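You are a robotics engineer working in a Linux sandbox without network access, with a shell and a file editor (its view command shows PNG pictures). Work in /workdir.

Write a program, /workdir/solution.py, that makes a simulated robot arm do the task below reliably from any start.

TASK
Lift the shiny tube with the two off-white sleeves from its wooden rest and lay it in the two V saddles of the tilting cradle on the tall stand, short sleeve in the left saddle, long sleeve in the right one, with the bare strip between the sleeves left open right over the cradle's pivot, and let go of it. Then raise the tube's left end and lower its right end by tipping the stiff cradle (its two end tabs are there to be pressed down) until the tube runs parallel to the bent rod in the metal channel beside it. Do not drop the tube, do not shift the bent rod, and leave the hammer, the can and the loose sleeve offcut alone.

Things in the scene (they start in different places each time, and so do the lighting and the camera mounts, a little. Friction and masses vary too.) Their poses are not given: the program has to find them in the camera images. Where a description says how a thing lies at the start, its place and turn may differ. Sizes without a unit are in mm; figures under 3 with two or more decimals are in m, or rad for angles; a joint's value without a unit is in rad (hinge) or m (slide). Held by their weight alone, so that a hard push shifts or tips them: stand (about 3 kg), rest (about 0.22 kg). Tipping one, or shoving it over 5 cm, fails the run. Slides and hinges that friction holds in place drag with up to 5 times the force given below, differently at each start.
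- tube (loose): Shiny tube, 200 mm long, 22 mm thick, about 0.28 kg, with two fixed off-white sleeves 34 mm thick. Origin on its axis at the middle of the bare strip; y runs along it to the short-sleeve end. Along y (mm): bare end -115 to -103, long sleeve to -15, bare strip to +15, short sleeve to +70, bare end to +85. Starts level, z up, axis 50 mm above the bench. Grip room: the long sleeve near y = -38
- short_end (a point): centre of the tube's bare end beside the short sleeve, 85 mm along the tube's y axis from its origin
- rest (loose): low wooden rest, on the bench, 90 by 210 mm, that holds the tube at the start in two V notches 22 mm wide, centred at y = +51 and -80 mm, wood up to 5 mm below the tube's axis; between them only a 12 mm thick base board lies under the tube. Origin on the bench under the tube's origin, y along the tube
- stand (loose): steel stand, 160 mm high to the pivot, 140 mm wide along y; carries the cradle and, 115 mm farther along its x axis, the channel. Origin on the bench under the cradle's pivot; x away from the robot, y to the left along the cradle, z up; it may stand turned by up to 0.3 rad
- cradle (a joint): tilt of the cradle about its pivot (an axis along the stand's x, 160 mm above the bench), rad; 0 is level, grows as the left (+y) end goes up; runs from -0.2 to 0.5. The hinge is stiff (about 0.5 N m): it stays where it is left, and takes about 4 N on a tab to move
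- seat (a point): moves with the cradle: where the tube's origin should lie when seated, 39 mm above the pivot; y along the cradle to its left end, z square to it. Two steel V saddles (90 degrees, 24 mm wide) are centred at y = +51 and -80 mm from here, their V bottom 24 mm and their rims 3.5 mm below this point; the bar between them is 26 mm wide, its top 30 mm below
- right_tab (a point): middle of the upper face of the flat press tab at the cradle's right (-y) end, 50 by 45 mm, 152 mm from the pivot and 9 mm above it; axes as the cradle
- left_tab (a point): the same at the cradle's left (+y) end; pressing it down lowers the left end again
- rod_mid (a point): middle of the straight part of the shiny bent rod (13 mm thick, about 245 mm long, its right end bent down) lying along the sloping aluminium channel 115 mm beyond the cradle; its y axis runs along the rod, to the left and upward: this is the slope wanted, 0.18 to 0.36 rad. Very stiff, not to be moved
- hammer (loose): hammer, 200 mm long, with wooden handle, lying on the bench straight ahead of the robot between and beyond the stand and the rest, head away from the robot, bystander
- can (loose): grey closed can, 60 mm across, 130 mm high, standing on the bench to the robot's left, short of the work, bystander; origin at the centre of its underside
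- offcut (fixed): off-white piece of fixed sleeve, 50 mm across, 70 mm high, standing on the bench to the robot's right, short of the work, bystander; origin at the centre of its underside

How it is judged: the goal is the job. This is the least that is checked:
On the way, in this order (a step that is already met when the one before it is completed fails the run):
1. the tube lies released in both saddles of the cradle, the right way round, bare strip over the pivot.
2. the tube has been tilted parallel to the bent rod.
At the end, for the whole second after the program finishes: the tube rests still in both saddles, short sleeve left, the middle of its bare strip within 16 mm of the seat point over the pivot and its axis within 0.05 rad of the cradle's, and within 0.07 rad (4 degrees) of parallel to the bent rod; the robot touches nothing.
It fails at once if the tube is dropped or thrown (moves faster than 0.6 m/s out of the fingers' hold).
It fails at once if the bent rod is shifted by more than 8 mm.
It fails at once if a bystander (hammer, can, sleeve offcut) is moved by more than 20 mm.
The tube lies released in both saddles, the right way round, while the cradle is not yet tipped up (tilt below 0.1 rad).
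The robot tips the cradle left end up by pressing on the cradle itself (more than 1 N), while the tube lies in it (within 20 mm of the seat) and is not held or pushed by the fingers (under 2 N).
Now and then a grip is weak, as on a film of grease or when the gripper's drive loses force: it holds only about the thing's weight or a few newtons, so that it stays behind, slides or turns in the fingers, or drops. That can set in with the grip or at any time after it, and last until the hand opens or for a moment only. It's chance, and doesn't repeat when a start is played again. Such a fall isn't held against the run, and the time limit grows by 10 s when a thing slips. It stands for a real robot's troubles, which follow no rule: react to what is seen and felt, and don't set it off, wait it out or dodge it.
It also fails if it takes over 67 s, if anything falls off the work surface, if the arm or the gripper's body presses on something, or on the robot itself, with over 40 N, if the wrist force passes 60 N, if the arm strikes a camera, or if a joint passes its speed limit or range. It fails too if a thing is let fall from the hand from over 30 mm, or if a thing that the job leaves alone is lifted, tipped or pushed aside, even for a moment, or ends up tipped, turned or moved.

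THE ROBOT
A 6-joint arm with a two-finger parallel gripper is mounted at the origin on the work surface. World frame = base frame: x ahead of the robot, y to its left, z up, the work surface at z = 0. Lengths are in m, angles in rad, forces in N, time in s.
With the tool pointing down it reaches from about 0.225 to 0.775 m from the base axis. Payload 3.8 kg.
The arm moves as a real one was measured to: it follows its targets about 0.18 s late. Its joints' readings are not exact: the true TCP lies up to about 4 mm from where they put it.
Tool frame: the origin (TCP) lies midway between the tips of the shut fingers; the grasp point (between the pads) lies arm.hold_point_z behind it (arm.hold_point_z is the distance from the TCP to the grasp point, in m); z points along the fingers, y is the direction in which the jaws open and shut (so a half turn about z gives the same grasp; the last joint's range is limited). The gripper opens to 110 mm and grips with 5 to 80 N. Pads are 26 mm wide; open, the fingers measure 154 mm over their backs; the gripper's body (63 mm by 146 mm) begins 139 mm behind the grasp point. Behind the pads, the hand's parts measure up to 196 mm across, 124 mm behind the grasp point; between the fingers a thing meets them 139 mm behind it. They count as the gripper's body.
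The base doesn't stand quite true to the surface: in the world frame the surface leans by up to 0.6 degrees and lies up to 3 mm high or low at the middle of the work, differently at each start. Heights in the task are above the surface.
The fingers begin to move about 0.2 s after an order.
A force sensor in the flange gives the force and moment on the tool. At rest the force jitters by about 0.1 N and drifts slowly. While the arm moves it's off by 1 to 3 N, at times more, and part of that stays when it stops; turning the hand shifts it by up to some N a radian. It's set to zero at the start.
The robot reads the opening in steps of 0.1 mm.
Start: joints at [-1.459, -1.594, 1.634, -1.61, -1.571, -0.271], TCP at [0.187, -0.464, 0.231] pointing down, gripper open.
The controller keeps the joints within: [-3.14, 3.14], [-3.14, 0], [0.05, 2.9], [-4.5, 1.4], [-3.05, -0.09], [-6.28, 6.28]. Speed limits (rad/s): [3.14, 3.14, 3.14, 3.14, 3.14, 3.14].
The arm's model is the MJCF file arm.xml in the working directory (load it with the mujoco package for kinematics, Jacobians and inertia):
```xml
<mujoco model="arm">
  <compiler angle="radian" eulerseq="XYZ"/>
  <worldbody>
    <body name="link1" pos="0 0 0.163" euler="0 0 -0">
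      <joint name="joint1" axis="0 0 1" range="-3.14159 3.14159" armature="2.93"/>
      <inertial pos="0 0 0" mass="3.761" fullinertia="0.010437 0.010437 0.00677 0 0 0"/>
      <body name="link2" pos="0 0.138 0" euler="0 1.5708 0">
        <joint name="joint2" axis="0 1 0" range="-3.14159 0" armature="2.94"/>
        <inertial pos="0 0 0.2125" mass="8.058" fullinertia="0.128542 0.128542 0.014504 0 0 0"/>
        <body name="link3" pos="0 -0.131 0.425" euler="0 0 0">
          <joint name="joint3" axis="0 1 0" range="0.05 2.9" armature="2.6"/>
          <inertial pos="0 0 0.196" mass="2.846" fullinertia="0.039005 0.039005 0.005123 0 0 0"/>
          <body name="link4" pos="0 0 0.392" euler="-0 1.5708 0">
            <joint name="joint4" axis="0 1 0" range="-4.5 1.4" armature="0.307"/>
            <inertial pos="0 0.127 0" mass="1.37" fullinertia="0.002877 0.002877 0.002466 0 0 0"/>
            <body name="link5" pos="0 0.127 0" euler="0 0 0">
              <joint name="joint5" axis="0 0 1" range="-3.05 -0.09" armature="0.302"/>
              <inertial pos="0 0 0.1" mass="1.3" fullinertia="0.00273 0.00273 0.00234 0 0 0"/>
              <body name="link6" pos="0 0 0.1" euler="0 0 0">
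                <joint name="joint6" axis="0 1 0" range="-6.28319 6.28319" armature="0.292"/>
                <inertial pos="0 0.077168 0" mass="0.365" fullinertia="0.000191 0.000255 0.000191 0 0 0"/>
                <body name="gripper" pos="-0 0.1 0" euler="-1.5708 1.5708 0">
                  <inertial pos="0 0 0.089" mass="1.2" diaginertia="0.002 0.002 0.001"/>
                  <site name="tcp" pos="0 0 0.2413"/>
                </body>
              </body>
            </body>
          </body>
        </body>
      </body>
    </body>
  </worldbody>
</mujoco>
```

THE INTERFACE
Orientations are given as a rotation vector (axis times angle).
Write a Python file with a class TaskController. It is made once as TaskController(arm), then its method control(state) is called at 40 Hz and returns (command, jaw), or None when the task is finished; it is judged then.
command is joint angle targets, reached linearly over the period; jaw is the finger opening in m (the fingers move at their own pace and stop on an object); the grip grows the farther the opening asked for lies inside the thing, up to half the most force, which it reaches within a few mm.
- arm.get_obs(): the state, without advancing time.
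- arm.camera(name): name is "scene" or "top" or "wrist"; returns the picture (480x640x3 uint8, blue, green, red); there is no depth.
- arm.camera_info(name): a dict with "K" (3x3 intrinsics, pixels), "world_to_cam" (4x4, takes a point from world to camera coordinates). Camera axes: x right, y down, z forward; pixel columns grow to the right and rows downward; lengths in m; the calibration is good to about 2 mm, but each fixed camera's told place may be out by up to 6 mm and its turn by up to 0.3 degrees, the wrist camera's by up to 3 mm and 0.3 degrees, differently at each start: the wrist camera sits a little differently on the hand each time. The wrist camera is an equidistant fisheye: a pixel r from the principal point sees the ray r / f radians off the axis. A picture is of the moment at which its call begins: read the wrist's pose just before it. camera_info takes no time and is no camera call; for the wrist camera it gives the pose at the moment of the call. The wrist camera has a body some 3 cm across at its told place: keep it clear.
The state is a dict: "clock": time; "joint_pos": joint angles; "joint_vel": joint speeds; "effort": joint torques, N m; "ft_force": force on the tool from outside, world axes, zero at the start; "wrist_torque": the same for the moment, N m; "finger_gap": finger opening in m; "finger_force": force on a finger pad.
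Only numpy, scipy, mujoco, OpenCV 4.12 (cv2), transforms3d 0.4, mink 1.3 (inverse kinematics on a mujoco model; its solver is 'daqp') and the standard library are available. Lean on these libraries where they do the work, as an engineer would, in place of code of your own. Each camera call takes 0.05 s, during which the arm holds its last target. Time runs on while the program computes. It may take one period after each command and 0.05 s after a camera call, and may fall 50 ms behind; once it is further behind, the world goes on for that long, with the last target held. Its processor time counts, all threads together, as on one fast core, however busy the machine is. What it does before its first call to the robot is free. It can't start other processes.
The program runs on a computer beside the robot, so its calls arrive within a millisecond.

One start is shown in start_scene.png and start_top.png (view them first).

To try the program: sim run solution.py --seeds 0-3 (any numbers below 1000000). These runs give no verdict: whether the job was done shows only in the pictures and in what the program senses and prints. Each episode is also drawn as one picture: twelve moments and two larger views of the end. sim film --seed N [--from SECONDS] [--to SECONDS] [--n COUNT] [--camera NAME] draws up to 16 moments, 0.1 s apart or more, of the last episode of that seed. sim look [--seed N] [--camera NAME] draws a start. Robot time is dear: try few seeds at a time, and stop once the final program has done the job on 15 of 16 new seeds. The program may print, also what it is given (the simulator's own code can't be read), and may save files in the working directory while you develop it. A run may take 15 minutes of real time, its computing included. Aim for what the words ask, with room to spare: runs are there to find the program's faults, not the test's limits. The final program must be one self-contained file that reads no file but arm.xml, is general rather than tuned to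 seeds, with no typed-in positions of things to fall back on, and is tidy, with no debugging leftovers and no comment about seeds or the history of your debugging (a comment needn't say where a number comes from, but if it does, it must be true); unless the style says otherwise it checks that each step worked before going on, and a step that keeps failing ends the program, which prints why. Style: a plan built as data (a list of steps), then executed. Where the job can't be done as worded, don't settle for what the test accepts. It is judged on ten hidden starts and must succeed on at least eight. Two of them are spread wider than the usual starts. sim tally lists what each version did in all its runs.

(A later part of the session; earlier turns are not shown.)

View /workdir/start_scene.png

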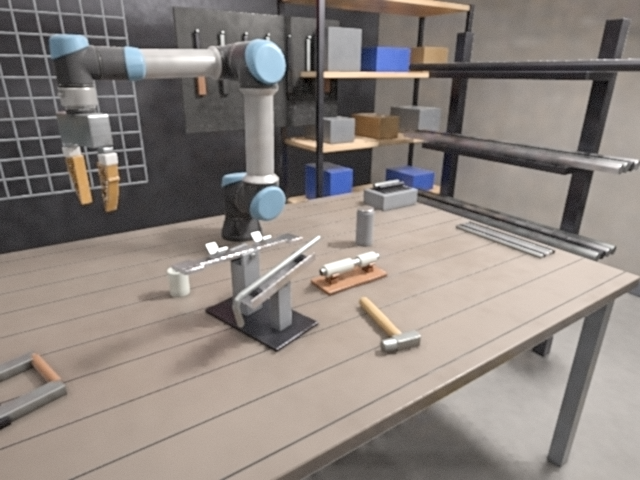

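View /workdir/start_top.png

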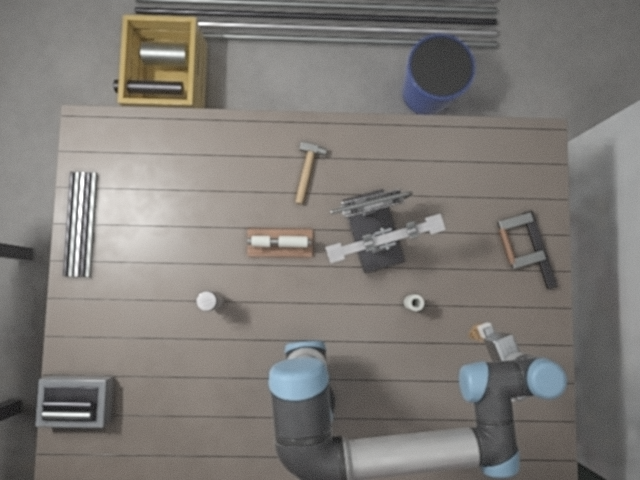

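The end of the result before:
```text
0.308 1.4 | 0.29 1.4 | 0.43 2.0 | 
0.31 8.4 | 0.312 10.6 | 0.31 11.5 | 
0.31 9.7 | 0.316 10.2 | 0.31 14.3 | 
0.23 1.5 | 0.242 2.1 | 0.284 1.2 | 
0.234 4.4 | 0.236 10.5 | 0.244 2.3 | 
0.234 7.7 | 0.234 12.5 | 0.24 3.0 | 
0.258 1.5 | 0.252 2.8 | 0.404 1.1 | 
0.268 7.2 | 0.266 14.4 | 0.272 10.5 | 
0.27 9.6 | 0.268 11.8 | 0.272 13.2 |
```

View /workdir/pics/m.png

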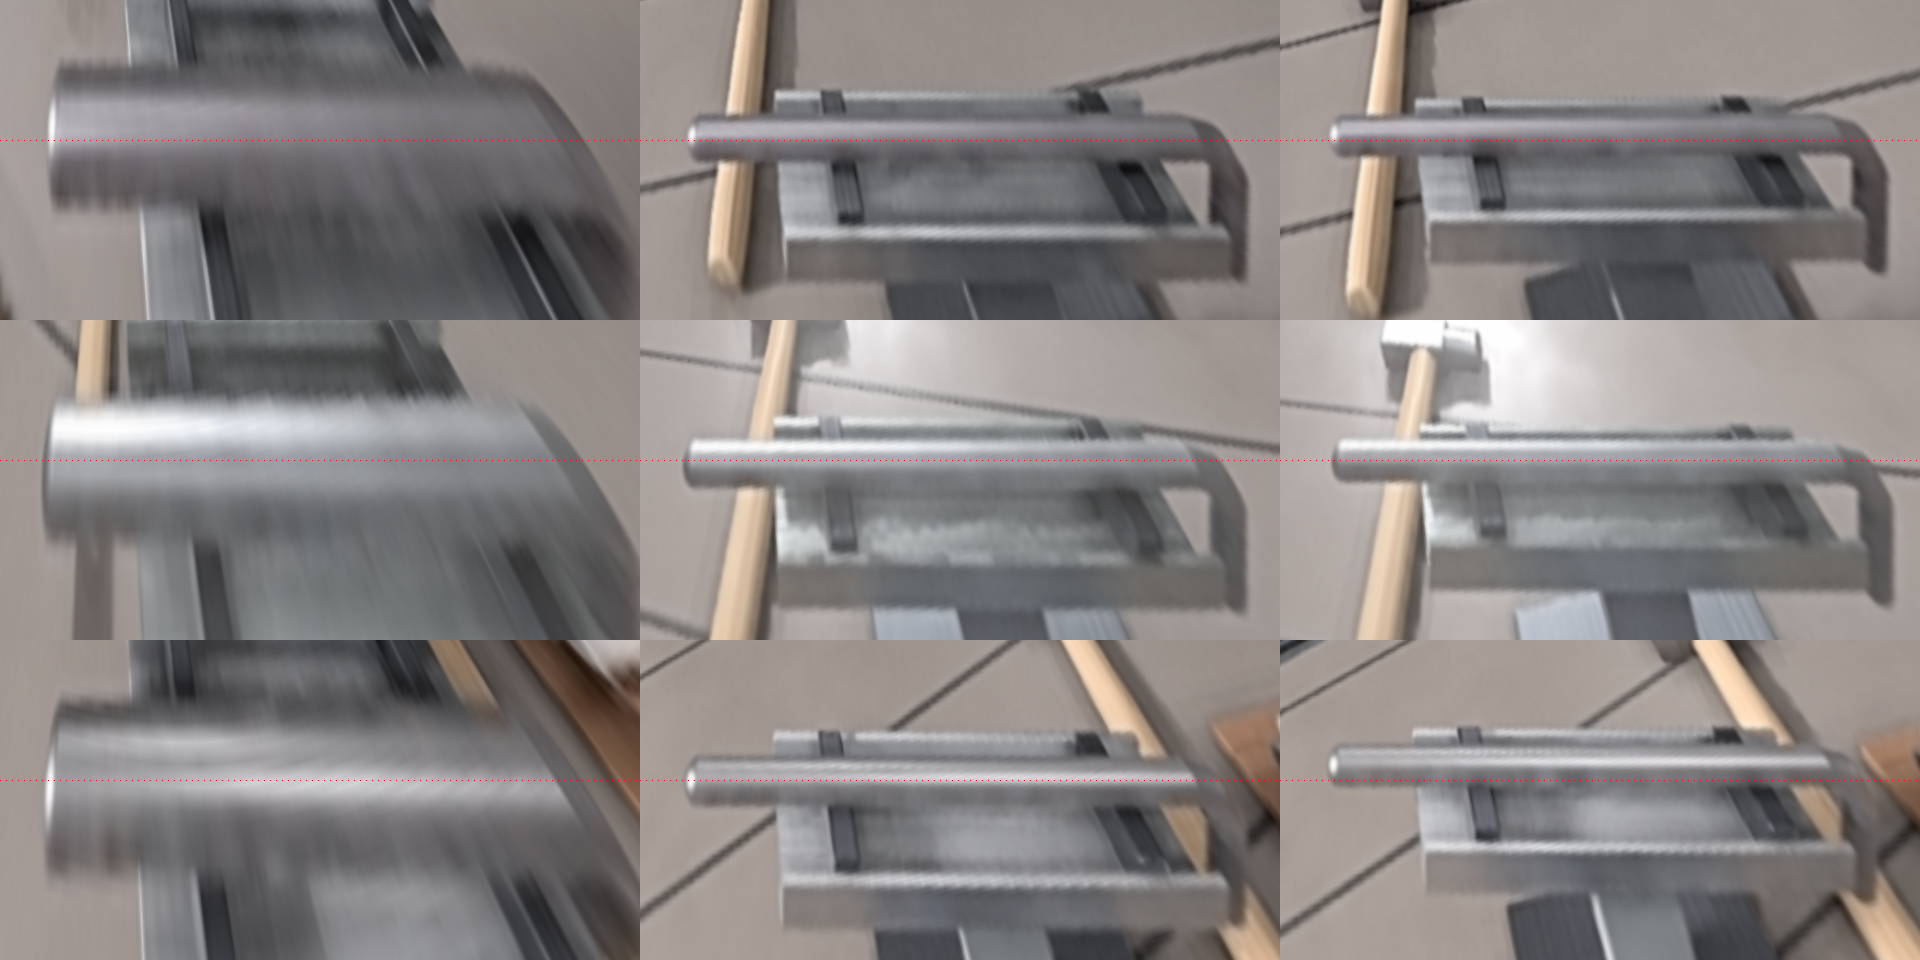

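```bash
cd /workdir; cat > solution.py <<'E'
"""Lay the sleeved tube in the cradle, then tip the cradle until the tube is parallel to the rod.

The top camera gives rough places; edge fits in wrist camera pictures make them exact.
The job is the list PLAN at the end of the file. Each step is a generator that yields once
per control period and raises StepFailed when its check does not hold.

Poses are 4x4 matrices in the world frame, lengths are in m and angles in rad.
"""
from collections import Counter, namedtuple
from itertools import product

import cv2
import mink
import mujoco
import numpy as np
from scipy.optimize import least_squares
from scipy.spatial.transform import Rotation

cv2.setNumThreads(1)
inv, norm = np.linalg.inv, np.linalg.norm


class StepFailed(Exception):
    """A step's check did not hold."""


def require(condition, why):
    if not condition:
        raise StepFailed(why)


# ---------------------------------------------------------------- geometry

def shift(x=0.0, y=0.0, z=0.0):
    T = np.eye(4)
    T[:3, 3] = x, y, z
    return T


def turn(axes, *angles):
    """Rotation about the moving axes named, e.g. turn("ZX", yaw, pitch)."""
    T = np.eye(4)
    T[:3, :3] = Rotation.from_euler(axes, angles if len(axes) > 1 else angles[0]).as_matrix()
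    return T


def apply(T, points):
    return np.asarray(points) @ T[:3, :3].T + T[:3, 3]


def axis_pose(p):
    """Pose of a thing that is long along y, from (x, y, z, yaw, pitch)."""
    return shift(*p[:3]) @ turn("ZX", p[3], p[4])


def axis_params(T):
    d = T[:3, 1]
    return np.array([*T[:3, 3], np.arctan2(-d[0], d[1]), np.arcsin(np.clip(d[2], -1, 1))])


def dotted(segments, step):
    """Points along straight segments, and the segment's direction at each."""
    points, directions = [], []
    for a, b in np.asarray(segments, float):
        n = max(2, int(norm(b - a) / step))
        points.append(a + np.outer((np.arange(n) + 0.5) / n, b - a))
        directions.append(np.tile((b - a) / norm(b - a), (n, 1)))
    return np.vstack(points), np.vstack(directions)


# ---------------------------------------------------------------- the things

SLEEVE_RADIUS = 0.017
LONG_SLEEVE, SHORT_SLEEVE, TUBE_ENDS = (-0.103, -0.015), (0.015, 0.070), (-0.115, 0.085)
REST_HEIGHT = 0.050         # of the tube's axis
GRIP_Y = -0.035             # along the tube
PIVOT_HEIGHT = 0.160
SEAT = shift(z=0.039)       # in the cradle's frame, whose origin is the pivot
TAB_Y, TAB_Z = 0.152, 0.009
TAB_INNER, TAB_OUTER = 0.1295, 0.1745
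ROD_X = 0.115               # the rod's middle is this far beyond the pivot, at its height
ROD_SPAN = (-0.110, 0.135)

# Bright patches seen from above: (width, from y, to y).
CRADLE_PATCHES = [(0.050, TAB_INNER, TAB_OUTER), (0.050, -TAB_OUTER, -TAB_INNER),
                  (0.026, 0.070, 0.125), (0.026, -0.125, -0.095), (0.026, -0.065, -0.035)]
TUBE_PATCHES = [(0.034, *SHORT_SLEEVE), (0.034, -0.058, -0.015), (0.034, -0.103, -0.058)]


def cradle_outline(loaded):
    """Upper edges of the tabs and of the parts of the bar that saddles and tube leave in view."""
    bar = [(0.105, 0.127)] if loaded else [(0.080, 0.127), (-0.127, -0.105), (-0.064, 0.035)]
    edges = [((x, a), (x, b)) for x in (-0.013, 0.013) for a, b in bar]
    for sy in (1, -1):
        edges.append(((-0.023, sy * TAB_OUTER), (0.023, sy * TAB_OUTER)))
        for sx in (1, -1):
            edges.append(((sx * 0.025, sy * 0.131), (sx * 0.025, sy * 0.173)))
            edges.append(((sx * 0.015, sy * TAB_INNER), (sx * 0.024, sy * TAB_INNER)))
    points, directions = dotted([[(*a, TAB_Z), (*b, TAB_Z)] for a, b in edges], 0.003)

    def outline(p, eye):
        T = axis_pose(p)
        return apply(T, points), directions @ T[:3, :3].T
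    return outline


def tube_outline(held):
    """Flanks and end rims of the sleeves as seen from the eye; held, without what the fingers hide."""
    start = -0.024 if held else LONG_SLEEVE[0] + 0.003
    ys = np.r_[np.arange(start, LONG_SLEEVE[1] - 0.001, 0.003),
               np.arange(SHORT_SLEEVE[0] + 0.003, SHORT_SLEEVE[1] - 0.001, 0.003)]
    rims = LONG_SLEEVE + SHORT_SLEEVE
    arc = np.linspace(-0.5 if held else -1.1, 0.5 if held else 1.1, 10)[:, None]

    def outline(p, eye):
        T = axis_pose(p)
        origin, axis = T[:3, 3], T[:3, 1]
        near = eye - origin
        near -= (near @ axis) * axis
        sine = min(SLEEVE_RADIUS / norm(near), 0.9)
        near /= norm(near)
        side = np.cross(axis, near)
        points, directions = [], []
        for sign in (1, -1):
            flank = SLEEVE_RADIUS * (sine * near + sign * np.sqrt(1 - sine ** 2) * side)
            points.append(origin + flank + np.outer(ys, axis))
            directions.append(np.tile(axis, (len(ys), 1)))
        for y in rims:
            points.append(origin + y * axis + SLEEVE_RADIUS * (np.cos(arc) * near + np.sin(arc) * side))
            directions.append(np.cos(arc) * side - np.sin(arc) * near)
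        return np.vstack(points), np.vstack(directions)
    return outline


def stand_points(cradle, slope):
    """Points on the cradle, the channel, the rod and their posts, to keep the hand away from."""
    stand, z = axis_pose([*cradle[:4], 0]), -PIVOT_HEIGHT
    beam = [[(x, -TAB_OUTER, TAB_Z), (x, TAB_OUTER, TAB_Z)] for x in (-0.025, 0, 0.025)]
    saddles = [[(x, y - 0.012, 0.036), (x, y + 0.012, 0.036)] for x in (-0.023, 0.023) for y in (0.051, -0.08)]
    rod = [[(0, ROD_SPAN[0], 0.007), (0, ROD_SPAN[1] + 0.007, 0.007)], [(0, -0.125, 0), (0, -0.135, -0.06)]]
    channel = [[(x, -0.11, h), (x, 0.09, h)] for x in (-0.024, 0.024) for h in (-0.03, -0.01)]
    posts = [[(x, y, z), (x, y, -0.02)] for x in (-0.027, 0.027, 0.1, 0.13) for y in (-0.027, 0.027)]
    parts = [(axis_pose(cradle), beam + saddles), (stand, posts),
             (stand @ shift(ROD_X) @ turn("X", slope), rod + channel)]
    return np.vstack([apply(T, dotted(segments, 0.006)[0]) for T, segments in parts])


def clearance(points, frame, boxes):
    """Least distance from the points to boxes, each a (low corner, high corner) in the frame."""
    local = apply(inv(frame), points)
    return min(norm(local - np.clip(local, low, high), axis=1).min() for low, high in boxes)


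TUBE_BOX = [((-SLEEVE_RADIUS, TUBE_ENDS[0], -SLEEVE_RADIUS), (SLEEVE_RADIUS, TUBE_ENDS[1], SLEEVE_RADIUS))]


# ---------------------------------------------------------------- seeing

def search_from_above(picture, info, height, yaws, patches):
    """Best match to a row of bright patches on a level plane: ((x, y, z, yaw, 0), contrast)."""
    cell, middle, reach = 0.003, np.array([0.5, 0.0]), np.array([0.36, 0.56])
    whiteness = np.log(picture.min(axis=2).astype(np.float32) + 20)
    camera = info["K"] @ info["world_to_cam"][:3]
    best, best_contrast = None, 0.0
    for yaw in yaws:
        R = turn("Z", yaw)[:2, :2]
        half = (np.abs(R.T) @ reach / cell).astype(int)
        grid = np.zeros((4, 3))
        grid[:2, :2], grid[:2, 2], grid[2:, 2] = R * cell, middle - R @ half * cell, (height, 1)
        plan = cv2.warpPerspective(whiteness, camera @ grid, tuple(2 * half + 1),
                                   flags=cv2.INTER_LINEAR | cv2.WARP_INVERSE_MAP,
                                   borderMode=cv2.BORDER_REPLICATE)
        score = np.ones_like(plan)
        for width, y0, y1 in patches:
            columns, rows = int(width / cell) | 1, int((y1 - y0) / cell) | 1
            beside, gap = cv2.blur(plan, (3, rows)), columns // 2 + 3
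            beside = np.maximum(np.roll(beside, gap, 1), np.roll(beside, -gap, 1))
            contrast = np.maximum(cv2.blur(plan, (columns, rows)) - beside, 0)
            score *= np.roll(contrast, -round((y0 + y1) / 2 / cell), 0)
        _, peak, _, at = cv2.minMaxLoc(score)
        if peak ** (1 / len(patches)) > best_contrast:
            best, best_contrast = np.array([*(grid @ [*at, 1])[:3], yaw, 0]), peak ** (1 / len(patches))
    return best, best_contrast


class View:
    """A picture of the wrist camera, an equidistant fisheye."""

    def __init__(self, picture, info):
        self.image = cv2.GaussianBlur(picture.astype(np.float32), (0, 0), 0.7)
        self.K, self.world_to_cam = info["K"], info["world_to_cam"]
        self.eye = inv(self.world_to_cam)[:3, 3]

    def project(self, points):
        c = apply(self.world_to_cam, points)
        r = np.hypot(c[..., 0], c[..., 1]) + 1e-12
        return c[..., :2] * (self.K[0, 0] * np.arctan2(r, c[..., 2]) / r)[..., None] + self.K[:2, 2]

    def sample(self, pixels):
        return cv2.remap(self.image, pixels.astype(np.float32), None, cv2.INTER_LINEAR,
                         borderMode=cv2.BORDER_REPLICATE)

    def edge_strength(self, pixels, normals):
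        return norm(self.sample(pixels + 0.7 * normals) - self.sample(pixels - 0.7 * normals), axis=-1)

    def draw(self, outline, p):
        """Pixels of an outline and its unit normals there."""
        points, directions = outline(p, self.eye)
        pixels = self.project(points)
        along = self.project(points + 1e-4 * directions) - pixels
        return pixels, along[:, ::-1] * [1, -1] / norm(along, axis=1, keepdims=True)

    def best_offset(self, pixels, normals, reach):
        """The shift in the picture, within reach pixels, that lays an outline on edges, and its score."""
        steps = np.arange(-reach, reach + 0.1, 1.5)
        offsets = np.array(list(product(steps, steps)))
        scores = np.sqrt(self.edge_strength(pixels + offsets[:, None], normals[None])).mean(axis=1)
        return offsets[scores.argmax()], scores.max()

    def nearest_edges(self, pixels, normals, reach):
        """The best edge within reach pixels along each normal, and a weight for it."""
        steps = np.arange(-reach, reach + 0.01, 0.25)
        strength = self.edge_strength(pixels[:, None] + normals[:, None] * steps[:, None], normals[:, None])
        k = (strength * np.exp(-0.5 * (steps / reach) ** 2)).argmax(axis=1)
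        weight = np.clip(strength[np.arange(len(k)), k] / 12, 0, 1) * (k > 0) * (k < len(steps) - 1)
        return pixels + normals * steps[k, None], normals, weight


def fit_outline(views, outline, guess, spread, reach=21):
    """Fit (x, y, z, yaw, pitch) to edges; also gives the share of the outline that lies on one."""
    guess, spread = np.asarray(guess, float), np.asarray(spread)
    p = guess
    for stage, band in enumerate((5, 3, 2)):
        edges = []
        for view in views:
            pixels, normals = view.draw(outline, p)
            if stage == 0 and reach:
                pixels = pixels + view.best_offset(pixels, normals, reach)[0]
            edges.append(view.nearest_edges(pixels, normals, band))

        def misses(p):
            return np.concatenate([w * ((view.project(outline(p, view.eye)[0]) - at) * n).sum(axis=1)
                                   for view, (at, n, w) in zip(views, edges)] + [(p - guess) / spread])
        fit = least_squares(misses, p, loss="cauchy" if stage else "soft_l1", f_scale=0.7,
                            x_scale=spread, max_nfev=10)
        p = fit.x
    weights = np.concatenate([w for _, _, w in edges])
    return p, np.mean((weights > 0.5) & (np.abs(fit.fun[:len(weights)]) < 1))


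def fit_best(view, outline, guesses, spread, reach=21, keep=3):
    """Fit from the few guesses that lie best on edges, and give the best fit."""
    ranked = sorted(guesses, key=lambda p: -view.best_offset(*view.draw(outline, p), reach)[1])
    return max((fit_outline([view], outline, p, spread, reach) for p in ranked[:keep]), key=lambda f: f[1])


def rod_slope(view, cradle):
    """The slope along which the rod's edges and highlights line up best, and how clearly they do."""
    along, across = np.meshgrid(np.arange(-0.095, 0.125, 0.003), np.arange(-0.02, 0.02, 0.001))
    strip = np.stack([np.zeros_like(along), along, across], axis=-1)
    middle = axis_pose([*cradle[:4], 0]) @ shift(ROD_X)
    slopes = np.arange(0.10, 0.45, 0.002)
    profiles = [view.sample(view.project(apply(middle @ turn("X", s), strip))).mean(axis=1) for s in slopes]
    sharpness = (np.diff(profiles, axis=1) ** 2).sum(axis=(1, 2))
    return slopes[sharpness.argmax()], sharpness.max() / np.median(sharpness)


# ---------------------------------------------------------------- the robot

PERIOD = 0.025
ACROSS = turn("Y", np.pi)           # hand down, camera on the +x side, jaws along y
ALONG = turn("ZY", np.pi / 2, np.pi)  # hand down, camera on the +y side, jaws along x
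CAMERA = shift(-0.075, 0, -0.22)    # about where the wrist camera sits in the tool frame
WIDE, OPEN, GRIP, SHUT = 0.110, 0.060, 0.015, 0.0
TRAVEL_HEIGHT = 0.28                # of the fingertips, well above the stand's top
FORCE_LIMIT = 30.0

# The hand at opening OPEN in the tool frame: fingers, finger carriers, body, camera, wrist.
HAND_BOXES = [((-0.013, -0.045, -0.06), (0.013, 0.045, 0)), ((-0.02, -0.06, -0.143), (0.02, 0.06, -0.06)),
              ((-0.032, -0.098, -0.245), (0.032, 0.098, -0.143)), ((-0.095, -0.01, -0.245), (0, 0.04, -0.2)),
              ((-0.06, -0.06, -0.4), (0.06, 0.06, -0.245))]


class Robot:
    """Motions and senses. The motions are generators that set self.target once per period."""

    def __init__(self, arm):
        self.arm = arm
        self.model = mujoco.MjModel.from_xml_path("arm.xml")
        self.config = mink.Configuration(self.model)
        self.tcp_task = mink.FrameTask("tcp", "site", position_cost=1.0, orientation_cost=0.3)
        self.limits = [mink.ConfigurationLimit(self.model)]
        self.state = arm.get_obs()
        self.target = np.array(self.state["joint_pos"])
        self.home = self.forward(self.target)
        self.jaw = WIDE

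    def forward(self, joints):
        self.config.update(joints)
        return self.config.get_transform_frame_to_world("tcp", "site").as_matrix()

    def inverse(self, T, joints):
        self.config.update(joints)
        self.tcp_task.set_target(mink.SE3.from_matrix(T))
        for _ in range(30):
            if norm(self.tcp_task.compute_error(self.config)) < 5e-5:
                return self.config.q.copy()
            step = mink.solve_ik(self.config, [self.tcp_task], 1.0, "daqp", 1e-6, limits=self.limits)
            self.config.integrate_inplace(step, 0.3 / max(0.3, np.abs(step).max()))
        raise StepFailed(f"{T[:3, 3].round(3)} is out of reach")

    @property
    def tool(self):
        return self.forward(self.state["joint_pos"])

    @property
    def aim(self):
        return self.forward(self.target)

    @property
    def force(self):
        return np.array(self.state["ft_force"])

    def follow(self, T):
        """One period towards a pose close by."""
        self.target = self.inverse(T, self.target)
        yield

    def move(self, goal, speed=0.4, until=None):
        """A smooth straight move with the top speed given; True if until() cut it short."""
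        start = self.aim
        twist = Rotation.from_matrix(goal[:3, :3] @ start[:3, :3].T).as_rotvec()
        length = norm(goal[:3, 3] - start[:3, 3])
        path, shares = [self.target], np.linspace(0, 1, 2 + int(length / 0.012 + norm(twist) / 0.06))
        for share in shares[1:]:
            T = shift(*(start[:3, 3] + share * (goal[:3, 3] - start[:3, 3])))
            T[:3, :3] = Rotation.from_rotvec(share * twist).as_matrix() @ start[:3, :3]
            path.append(self.inverse(T, path[-1]))
        path = np.array(path)
        swing = np.abs(np.diff(path, axis=0)).max() * (len(path) - 1)
        seconds = max(np.pi / 2 * max(length / speed, swing / 1.8), 1.5 * np.sqrt(length), 0.2)
        for phase in np.linspace(0, np.pi, 1 + int(np.ceil(seconds / PERIOD)))[1:]:
            self.target = np.array([np.interp((1 - np.cos(phase)) / 2, shares, joint) for joint in path.T])
            yield
            if until and until():
                self.halt()
                return True
        return False

    def travel(self, goal):
        """Move with an empty hand, keeping above everything on the bench."""
        here = self.aim
        if here[2, 3] < TRAVEL_HEIGHT - 0.01:
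            yield from self.move(shift(z=TRAVEL_HEIGHT - here[2, 3]) @ here)
        yield from self.move(goal, speed=0.7)

    def halt(self):
        self.target = np.array(self.state["joint_pos"])

    def wait(self, seconds):
        for _ in range(round(seconds / PERIOD)):
            yield

    def settle(self):
        for _ in range(32):
            yield
            if np.abs(self.target - self.state["joint_pos"]).max() < 8e-4:
                return

    def resting_force(self):
        """Settle, then give the mean force reading."""
        yield from self.settle()
        readings = []
        for _ in range(4):
            yield
            readings.append(self.force)
        return np.mean(readings, axis=0)

    def set_jaw(self, opening):
        self.jaw = opening
        yield from self.wait(0.3)
        for _ in range(40):
            gap = self.state["finger_gap"]
            yield from self.wait(0.05)
            if abs(self.state["finger_gap"] - gap) < 3e-4:
                return

    def look(self):
        yield from self.settle()
        self.state = self.arm.get_obs()
        info = self.arm.camera_info("wrist")
        return View(self.arm.camera("wrist"), info)

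    def look_from(self, camera):
        self.jaw = WIDE
        yield from self.travel(camera @ inv(CAMERA))
        return (yield from self.look())

    def look_from_above(self):
        return self.arm.camera("top"), self.arm.camera_info("top")


# ---------------------------------------------------------------- the job

GOOD_FIT = 0.6
EMPTY_CRADLE, LOADED_CRADLE = cradle_outline(loaded=False), cradle_outline(loaded=True)
FREE_TUBE, HELD_TUBE = tube_outline(held=False), tube_outline(held=True)
OVERHEAD = shift(0.05, 0, 0.38) @ ACROSS                  # camera poses in the stand's frame
OBLIQUE = shift(-0.10, 0, 0.36) @ turn("Y", -0.42) @ ACROSS
TILT_TOLERANCE = 0.02


class Job:
    """What is known of the scene, and the steps of the plan."""

    def __init__(self, robot):
        self.robot = robot
        self.cradle = None      # (x, y, z, yaw, tilt) of the cradle's frame
        self.slope = None       # of the rod
        self.tube = None        # (x, y, z, yaw, pitch) where the tube was last seen lying
        self.in_hand = None     # the tube's pose in the tool frame
        self.picked_at = None   # the tool's pose when it took the tube

    @property
    def stand(self):
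        return axis_pose([*self.cradle[:4], 0])

    @property
    def seat(self):
        return axis_pose(self.cradle) @ SEAT

    def survey(self):
        picture, info = self.robot.look_from_above()
        cradle, contrast = search_from_above(picture, info, PIVOT_HEIGHT + TAB_Z,
                                             np.arange(-0.48, 0.49, 0.03), CRADLE_PATCHES)
        require(contrast > 0.08, "the top camera does not show the cradle")
        self.cradle = cradle - [0, 0, TAB_Z, 0, 0]
        self.spot_tube(picture, info, REST_HEIGHT)
        yield

    def spot_tube(self, picture, info, height):
        self.tube, contrast = search_from_above(picture, info, height,
                                                np.arange(-np.pi, np.pi, 0.08), TUBE_PATCHES)
        require(contrast > 0.15, "the top camera does not show the tube")

    def measure_stand(self):
        views = []
        for camera in (OBLIQUE, OVERHEAD):
            views.append((yield from self.robot.look_from(self.stand @ camera)))
        cradle, share = fit_outline(views, EMPTY_CRADLE, self.cradle, (0.01, 0.01, 0.01, 0.05, 0.05), 30)
        require(share > GOOD_FIT, f"the cradle's outline fits poorly ({share:.0%})")
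        self.cradle = cradle
        self.slope, clearness = rod_slope(views[0], cradle)
        require(clearness > 2.5, "the rod does not show clearly")
        print(f"cradle tilt {cradle[4]:.3f}, rod slope {self.slope:.3f}")

    def measure_tube(self):
        view = yield from self.robot.look_from(axis_pose([*self.tube[:4], 0]) @ shift(z=0.45) @ ALONG)
        tube, share = fit_outline([view], FREE_TUBE, self.tube, (0.01, 0.01, 0.01, 0.1, 0.1), 24)
        require(share > GOOD_FIT, f"the tube's outline fits poorly ({share:.0%})")
        self.tube = tube

    def grasp(self):
        robot = self.robot
        grasp = axis_pose(self.tube) @ shift(y=GRIP_Y) @ ALONG @ shift(z=robot.arm.hold_point_z)
        robot.jaw = OPEN
        yield from robot.move(grasp @ shift(z=-0.06))
        rest = yield from robot.resting_force()
        blocked = yield from robot.move(grasp, 0.1, lambda: norm(robot.force - rest) > 10)
        require(not blocked, "the fingers met something on the way to the tube")
        yield from robot.settle()
        yield from robot.set_jaw(GRIP)
        self.check_grip()
        self.picked_at = robot.aim
        self.in_hand = inv(grasp) @ axis_pose(self.tube)
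        yield from self.see_in_hand()

    def check_grip(self):
        gap = self.robot.state["finger_gap"]
        require(abs(gap - 2 * SLEEVE_RADIUS) < 0.005, f"the fingers are {gap * 1000:.0f} mm apart")

    def see_in_hand(self):
        view = yield from self.robot.look()
        tool = self.robot.tool
        tube, share = fit_outline([view], HELD_TUBE, axis_params(tool @ self.in_hand),
                                  (0.005, 0.005, 0.005, 0.05, 0.05), 12)
        require(share > GOOD_FIT, f"the tube is not in the hand as it was ({share:.0%})")
        self.in_hand = inv(tool) @ axis_pose(tube)

    def lift(self):
        robot = self.robot
        yield from robot.move(shift(z=0.02) @ robot.aim, 0.08, self.check_grip)
        yield from self.see_in_hand()
        yield from robot.move(shift(z=0.26 - robot.aim[2, 3]) @ robot.aim, 0.25, self.check_grip)
        yield from self.see_in_hand()

    def carry(self):
        robot = self.robot
        yield from robot.move(shift(z=0.08) @ self.seat @ inv(self.in_hand), 0.3, self.check_grip)
        yield from self.see_in_hand()

    def lay(self):
        robot = self.robot
        yield from robot.move(self.seat @ shift(z=0.004) @ inv(self.in_hand), 0.15, self.check_grip)
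        yield from self.see_in_hand()
        rest = yield from robot.resting_force()
        yield from robot.move(self.seat @ shift(z=-0.002) @ inv(self.in_hand), 0.006,
                              lambda: robot.force[2] - rest[2] > 2.5)
        yield from robot.set_jaw(OPEN)
        yield from robot.move(robot.aim @ shift(z=-0.06), 0.2)
        view = yield from robot.look()
        tube, share = fit_outline([view], FREE_TUBE, axis_params(self.seat), (0.005, 0.005, 0.005, 0.05, 0.05))
        print("seated", axis_params(inv(self.seat) @ axis_pose(tube)).round(4), share)

    def press(self, tilt):
        """Turn the cradle to the tilt by pressing one of its tabs down with the shut fingers."""
        robot = self.robot
        side = -1 if tilt > self.cradle[4] else 1
        radius = side * (TAB_Y + 0.004)
        hand = (self.stand @ turn("X", tilt) @ ACROSS)[:3, :3]

        def fingertip(angle, above):
            T = self.stand @ turn("X", angle) @ shift(0, radius, TAB_Z + above)
            T[:3, :3] = hand
            return T
        start = self.cradle[4]
        robot.jaw = SHUT
        yield from robot.travel(fingertip(start, 0.08))
        yield from robot.move(fingertip(start, 0.008), 0.2)
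        rest = yield from robot.resting_force()
        normal = axis_pose(self.cradle)[:3, 2]
        for depth in np.arange(0.008, -0.01, -0.008 * PERIOD):
            yield from robot.follow(fingertip(start, depth))
            if (robot.force - rest) @ normal > 2:
                break
        else:
            raise StepFailed("the fingers did not meet the tab")
        touch = (inv(axis_pose(self.cradle)) @ robot.tool)[2, 3] - TAB_Z
        print("touch", touch, depth)
        robot.halt()
        periods = int(max(abs(tilt - start) / 0.12, 0.6) / PERIOD)
        for phase in np.linspace(0, np.pi, periods):
            yield from robot.follow(fingertip(start + (tilt - start) * (1 - np.cos(phase)) / 2, touch))
            require(norm(robot.force - rest) < FORCE_LIMIT, "the tab does not give way")
        yield from robot.settle()
        yield from robot.move(fingertip(tilt, 0.06), 0.2)
        self.cradle[4] = tilt

    def tip(self):
        yield from self.press(self.slope)

    def inspect(self):
        view = yield from self.robot.look_from(self.stand @ OBLIQUE)
        cradle, share = fit_outline([view], LOADED_CRADLE, self.cradle, (0.001, 0.001, 0.001, 0.003, 0.1), 6)
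        print("cradle", (cradle - self.cradle).round(4), share)
        self.cradle = cradle
        print("rod", rod_slope(view, cradle))
        tube, share = fit_outline([view], FREE_TUBE, axis_params(self.seat), (0.005, 0.005, 0.005, 0.05, 0.05))
        print("seated", axis_params(inv(self.seat) @ axis_pose(tube)).round(4), share)


Step = namedtuple("Step", "name action")
PLAN = [Step(f.__name__, f) for f in (Job.survey, Job.measure_stand, Job.measure_tube, Job.grasp, Job.lift,
                                      Job.carry, Job.lay, Job.tip, Job.inspect)]


def execute(plan, job):
    for step in plan:
        try:
            print(f"{job.robot.state['clock']:.1f} {step.name}")
            yield from step.action(job)
        except StepFailed as why:
            print(step.name, why)
            return


class TaskController:
    def __init__(self, arm):
        self.robot = Robot(arm)
        self.steps = execute(PLAN, Job(self.robot))

    def control(self, state):
        self.robot.state = state
        try:
            next(self.steps)
        except StopIteration:
            return None
        return self.robot.target, self.robot.jaw
E
cat > dev/hooks.py <<'E'

# ---- development logging
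import pickle as _pk, time as _tm
_LOG=dict(views=[],fits=[],st=[],top=[])
_vi=View.__init__
def _v(self,pic,info):
    _vi(self,pic,info); self.idx=len(_LOG['views']); _LOG['views'].append((pic,info,_LOG['st'][-1][0]['clock']))
View.__init__=_v
_fo=fit_outline
def fit_outline(views,outline,guess,*a,**k):
    p,s=_fo(views,outline,guess,*a,**k)
    for v in views: _LOG['fits'].append((v.idx,v.project(outline(p,v.eye)[0]),p,s,np.array(guess)))
    return p,s
_sa=search_from_above
def search_from_above(pic,info,*a,**k):
    r=_sa(pic,info,*a,**k); _LOG['top'].append((pic,info,r)); return r
_TC=TaskController
class TaskController(_TC):
    def control(self,st):
        _LOG['st'].append((st,self.robot.target.copy(),self.robot.jaw))
        r=_TC.control(self,st)
        if r is None:
            n='%d'%(_tm.time_ns()//10**6%10**8); print('LOG',n)
            _pk.dump(_LOG,open('/workdir/data/log_%s.pkl'%n,'wb'))
        return r
E
cat > dev/go.sh <<'E'
cd /workdir; cat solution.py dev/hooks.py $2 > dev/logged.py; sim run dev/logged.py --seeds $1
E
cat > dev/show.py <<'E'
import sys,pickle,cv2,numpy as np,mujoco
np.set_printoptions(precision=4,suppress=True,linewidth=200)
L=pickle.load(open('/workdir/data/log_%s.pkl'%sys.argv[1],'rb'))
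sel=[int(a) for a in sys.argv[2:]] or range(len(L['views']))
I=[]
for i in sel:
    pic,info,t=L['views'][i]
    im=pic.copy(); F=[f for f in L['fits'] if f[0]==i]
    if F:
        f=max(F,key=lambda f:f[3])
        for u in f[1]: cv2.circle(im,tuple(np.round(u).astype(int)),1,(0,0,255),-1) if np.abs(u).max()<2000 else 0
    for f in F: print(i,round(t,1),f[2],round(f[3],2),f[2]-f[4])
    cv2.putText(im,'%d t=%.1f'%(i,t),(5,20),0,.7,(0,255,255),2); I.append(im)
while len(I)%3: I.append(0*I[0])
cv2.imwrite('/workdir/pics/m.png',np.vstack([np.hstack(I[i:i+3]) for i in range(0,len(I),3)]))
E
cat > dev/tr.py <<'E'
import sys,pickle,numpy as np,mujoco
np.set_printoptions(precision=3,suppress=True,linewidth=200)
L=pickle.load(open('/workdir/data/log_%s.pkl'%sys.argv[1],'rb')); a,b,k=float(sys.argv[2]),float(sys.argv[3]),int(sys.argv[4])
m=mujoco.MjModel.from_xml_path('/workdir/arm.xml'); d=mujoco.MjData(m)
def fk(q): d.qpos[:]=q; mujoco.mj_kinematics(m,d); return d.site_xpos[0].copy()
for s,q,j in [x for x in L['st'] if a<=x[0]['clock']<=b][::k]:
    print('%.2f'%s['clock'],(fk(s['joint_pos'])*1000).round(1),((fk(q)-fk(s['joint_pos']))*1000).round(1),s['ft_force'].round(1),s['wrist_torque'].round(3),j,'%.1f %.1f'%(s['finger_gap']*1000,s['finger_force']))
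E
bash dev/go.sh 1
```

```text
seed 1: ran (10.35 s, 0.45 s of it while the program computed)
  peaks (forces smoothed over 0.04 s; joint_speed as a share of its limit): {'wrist_N': 5.83, 'joint_speed': 0.47}
  printed:
    0.0 survey
    0.4 measure_stand
    cradle tilt 0.025, rod slope 0.234
    3.4 measure_tube
    4.9 grasp
    8.0 lift
    lift the fingers are 28 mm apart
    LOG 18149122
seed 1 drawn, picture: /workdir/pics/film_6_1.png
1 run
```

```bash
cd /workdir; python dev/show.py 18149122; python dev/tr.py 18149122 6.5 11 2
```

View /workdir/pics/m.png

View /workdir/pics/film_6_1.png

```text
0 2.2 [ 0.5534 -0.0999  0.1584  0.2641  0.0247] 0.99 [ 0.0051 -0.0044 -0.0016 -0.0059  0.0247]
1 3.4 [ 0.5534 -0.0999  0.1584  0.2641  0.0247] 0.99 [ 0.0051 -0.0044 -0.0016 -0.0059  0.0247]
2 4.9 [ 0.4438  0.257   0.0481  0.2096 -0.0167] 1.0 [ 0.003  -0.0095 -0.0019 -0.0088 -0.0167]
3 8.0 [ 0.4419  0.2565  0.0485  0.2081 -0.0098] 0.99 [-0.002  -0.0005  0.0003 -0.0014  0.0069]
4 8.8 [ 0.4392  0.2598  0.0622  0.208  -0.0056] 0.65 [-0.0027  0.0033 -0.0062 -0.0001  0.0042]
6.50 [451.1 223.4  88.4] [-0.  -0.1 -6.5] [-6.8 11.2  0.6] [ 0.105  0.04  -0.119] 0.06 60.0 0.0
6.55 [451.1 223.4  86.9] [-0.1 -0.1 -8.6] [-6.8 12.1  1. ] [ 0.115  0.036 -0.124] 0.06 60.0 0.0
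6.60 [451.1 223.3  84.7] [ -0.   -0.2 -10.6] [-6.9 11.8  0.3] [ 0.11   0.033 -0.13 ] 0.06 60.0 0.0
6.65 [451.2 223.3  82. ] [ -0.1  -0.2 -12.4] [-7.1 11.4  0.8] [ 0.1    0.036 -0.128] 0.06 60.0 0.0
6.70 [451.2 223.3  78.7] [ -0.1  -0.3 -13.9] [-7.9 10.4  1. ] [ 0.098  0.043 -0.149] 0.06 60.0 0.0
6.75 [451.2 223.2  74.8] [ -0.1  -0.3 -15. ] [-6.7 11.6  0.7] [ 0.108  0.031 -0.119] 0.06 60.0 0.0
6.80 [451.2 223.1  70.6] [ -0.1  -0.3 -15.7] [-7.3 12.  -0.6] [ 0.111  0.033 -0.142] 0.06 60.0 0.0
6.85 [451.2 223.1  66.1] [ -0.1  -0.3 -16. ] [-7.1 12.   0.1] [ 0.112  0.034 -0.118] 0.06 60.0 0.0
6.90 [451.3 223.   61.4] [ -0.1  -0.3 -15.9] [-7.1 11.4 -0. ] [ 0.118  0.037 -0.129] 0.06 60.0 0.0
6.95 [451.3 222.9  56.7] [ -0.1  -0.3 -15.3] [-7.9 11.9  0.5] [ 0.103  0.043 -0.136] 0.06 60.0 0.0
7.00 [451.3 222.8  52.1] [ -0.   -0.3 -14.4] [-7.2 11.4  0.2] [ 0.109  0.034 -0.134] 0.06 60.0 0.0
7.05 [451.2 222.8  47.7] [ -0.   -0.2 -13. ] [-6.5 11.3 -0.4] [ 0.115  0.021 -0.13 ] 0.06 60.0 0.0
7.10 [451.2 222.7  43.6] [ -0.   -0.2 -11.2] [-7.4 11.7  0.2] [ 0.118  0.042 -0.135] 0.06 60.0 0.0
7.15 [451.2 222.6  39.9] [ 0.  -0.2 -9.2] [-7.2 12.3  0.2] [ 0.112  0.047 -0.133] 0.06 60.0 0.0
7.20 [451.2 222.6  36.9] [ 0.  -0.1 -6.9] [-7.5 11.4 -0.2] [ 0.115  0.04  -0.133] 0.06 60.0 0.0
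7.25 [451.2 222.5  34.4] [ 0.  -0.1 -4.6] [-7.4 11.4 -0.2] [ 0.12   0.042 -0.135] 0.06 60.0 0.0
7.30 [451.2 222.5  32.6] [ 0.  -0.  -2.8] [-7.3 11.1 -0.6] [ 0.108  0.045 -0.132] 0.06 60.0 0.0
7.35 [451.1 222.4  31.4] [ 0.1 -0.  -1.6] [-7.5 11.   0.1] [ 0.108  0.033 -0.127] 0.06 60.0 0.0
7.40 [451.1 222.4  30.7] [ 0.1  0.  -0.9] [-6.8 11.3  0.2] [ 0.108  0.032 -0.136] 0.06 60.0 0.0
7.45 [451.1 222.4  30.3] [ 0.   0.  -0.5] [-6.9 11.4  0.3] [ 0.108  0.032 -0.135] 0.06 60.0 0.0
7.50 [451.2 222.4  30.1] [ 0.   0.  -0.3] [-7.3 11.7  0.6] [ 0.116  0.026 -0.141] 0.06 60.0 0.0
7.55 [451.2 222.4  30. ] [ 0.   0.  -0.2] [-7.2 11.5  0.3] [ 0.109  0.03  -0.131] 0.015 60.0 0.0
7.60 [451.2 222.4  29.9] [ 0.   0.  -0.1] [-7.  11.7  0.5] [ 0.112  0.032 -0.131] 0.015 60.0 0.0
7.65 [451.2 222.4  29.9] [ 0.   0.  -0.1] [-7.1 11.5  0.4] [ 0.106  0.045 -0.141] 0.015 60.0 0.0
7.70 [451.2 222.4  29.8] [ 0.  0. -0.] [-7.  11.3  0.4] [ 0.102  0.052 -0.127] 0.015 60.0 0.0
7.75 [451.2 222.4  29.8] [ 0. -0. -0.] [-7.1 11.2  0.7] [ 0.123  0.04  -0.146] 0.015 57.0 0.0
7.80 [451.2 222.4  29.8] [ 0. -0. -0.] [-7.3 11.5  0.9] [ 0.105  0.038 -0.123] 0.015 43.0 0.0
7.85 [451.3 222.4  29.9] [-0.1 -0.  -0. ] [-8.8 11.4 -0.2] [-0.05   0.339 -0.223] 0.015 31.0 40.0
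7.90 [451.2 222.4  29.8] [-0. -0. -0.] [-6.9 11.5  0.4] [ 0.113 -0.005 -0.178] 0.015 31.0 40.0
7.95 [451.2 222.4  29.8] [-0.  0. -0.] [-6.9 11.5  0.3] [ 0.125 -0.006 -0.197] 0.015 31.0 40.0
8.05 [451.2 222.4  29.8] [-0.  -0.   0.7] [-6.8 11.9  0.3] [ 0.123 -0.048 -0.167] 0.015 30.6 23.5
8.10 [451.2 222.4  29.9] [0.  0.  2.8] [-6.3 11.6 -0.9] [ 0.16  -0.218 -0.16 ] 0.015 31.4 14.7
8.15 [451.2 222.4  30.3] [0.1 0.  5.7] [-5.9 11.8 -1.4] [ 0.193 -0.314 -0.133] 0.015 31.5 13.9
8.20 [451.1 222.4  31.4] [0.  0.  8.4] [-5.7 12.4 -2.3] [ 0.218 -0.325 -0.136] 0.015 31.5 13.8
8.25 [451.1 222.4  33.3] [ 0.1  0.  10.3] [-6.6 11.8 -2.5] [ 0.213 -0.298 -0.15 ] 0.015 31.5 13.7
8.30 [451.1 222.4  36. ] [ 0.1  0.  10.9] [-6.6 12.  -1.8] [ 0.185 -0.241 -0.141] 0.015 31.5 13.7
8.35 [451.2 222.4  39.1] [ 0.  0. 10.] [-6.9 11.6 -2.2] [ 0.172 -0.133 -0.143] 0.015 31.5 13.7
8.40 [451.2 222.4  42.1] [-0.  -0.   7.7] [-6.3 11.6 -1.6] [ 0.143 -0.012 -0.135] 0.015 31.5 13.7
8.45 [451.2 222.4  44.8] [-0. -0.  5.] [-6.3 11.8 -1.9] [ 0.144 -0.029 -0.131] 0.015 31.4 13.7
8.50 [451.3 222.5  46.8] [-0.1 -0.   3. ] [-6.7 11.5 -0.3] [ 0.112  0.083 -0.142] 0.015 31.2 13.7
8.55 [451.3 222.5  48.1] [-0.1 -0.   1.7] [-7.4 11.8  0.6] [ 0.1    0.142 -0.147] 0.015 31.1 13.7
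8.60 [451.3 222.5  48.9] [-0.1 -0.   1. ] [-7.7 12.   0.7] [ 0.088  0.167 -0.145] 0.015 31.0 13.7
8.65 [451.3 222.5  49.3] [-0.1 -0.   0.5] [-7.6 11.5  1.2] [ 0.082  0.192 -0.14 ] 0.015 30.8 13.7
8.70 [451.3 222.5  49.6] [-0.1 -0.   0.2] [-7.7 11.5  1.6] [ 0.074  0.187 -0.146] 0.015 30.7 13.7
8.75 [451.3 222.5  49.8] [-0.1 -0.   0.1] [-7.4 11.4  1.9] [ 0.079  0.188 -0.138] 0.015 30.7 13.7
8.85 [451.3 222.5  49.9] [-0.1 -0.   0.6] [-7.2 11.7  1.8] [ 0.092  0.102 -0.146] 0.015 30.6 13.7
8.90 [451.3 222.5  50. ] [-0.1 -0.   2.7] [-7.1 11.6  2.1] [ 0.108  0.058 -0.151] 0.015 30.6 13.7
8.95 [451.3 222.5  50.5] [-0.1 -0.   5.9] [-7.3 11.6  1.9] [ 0.089  0.067 -0.134] 0.015 30.4 13.7
9.00 [451.3 222.5  51.7] [-0.1 -0.   9.7] [-7.3 11.2  3.3] [ 0.078  0.138 -0.131] 0.015 29.9 13.8
9.05 [451.4 222.5  54. ] [-0.1 -0.  13.7] [-7.7 11.2  6.4] [-0.008  0.46  -0.139] 0.015 28.2 14.0
```

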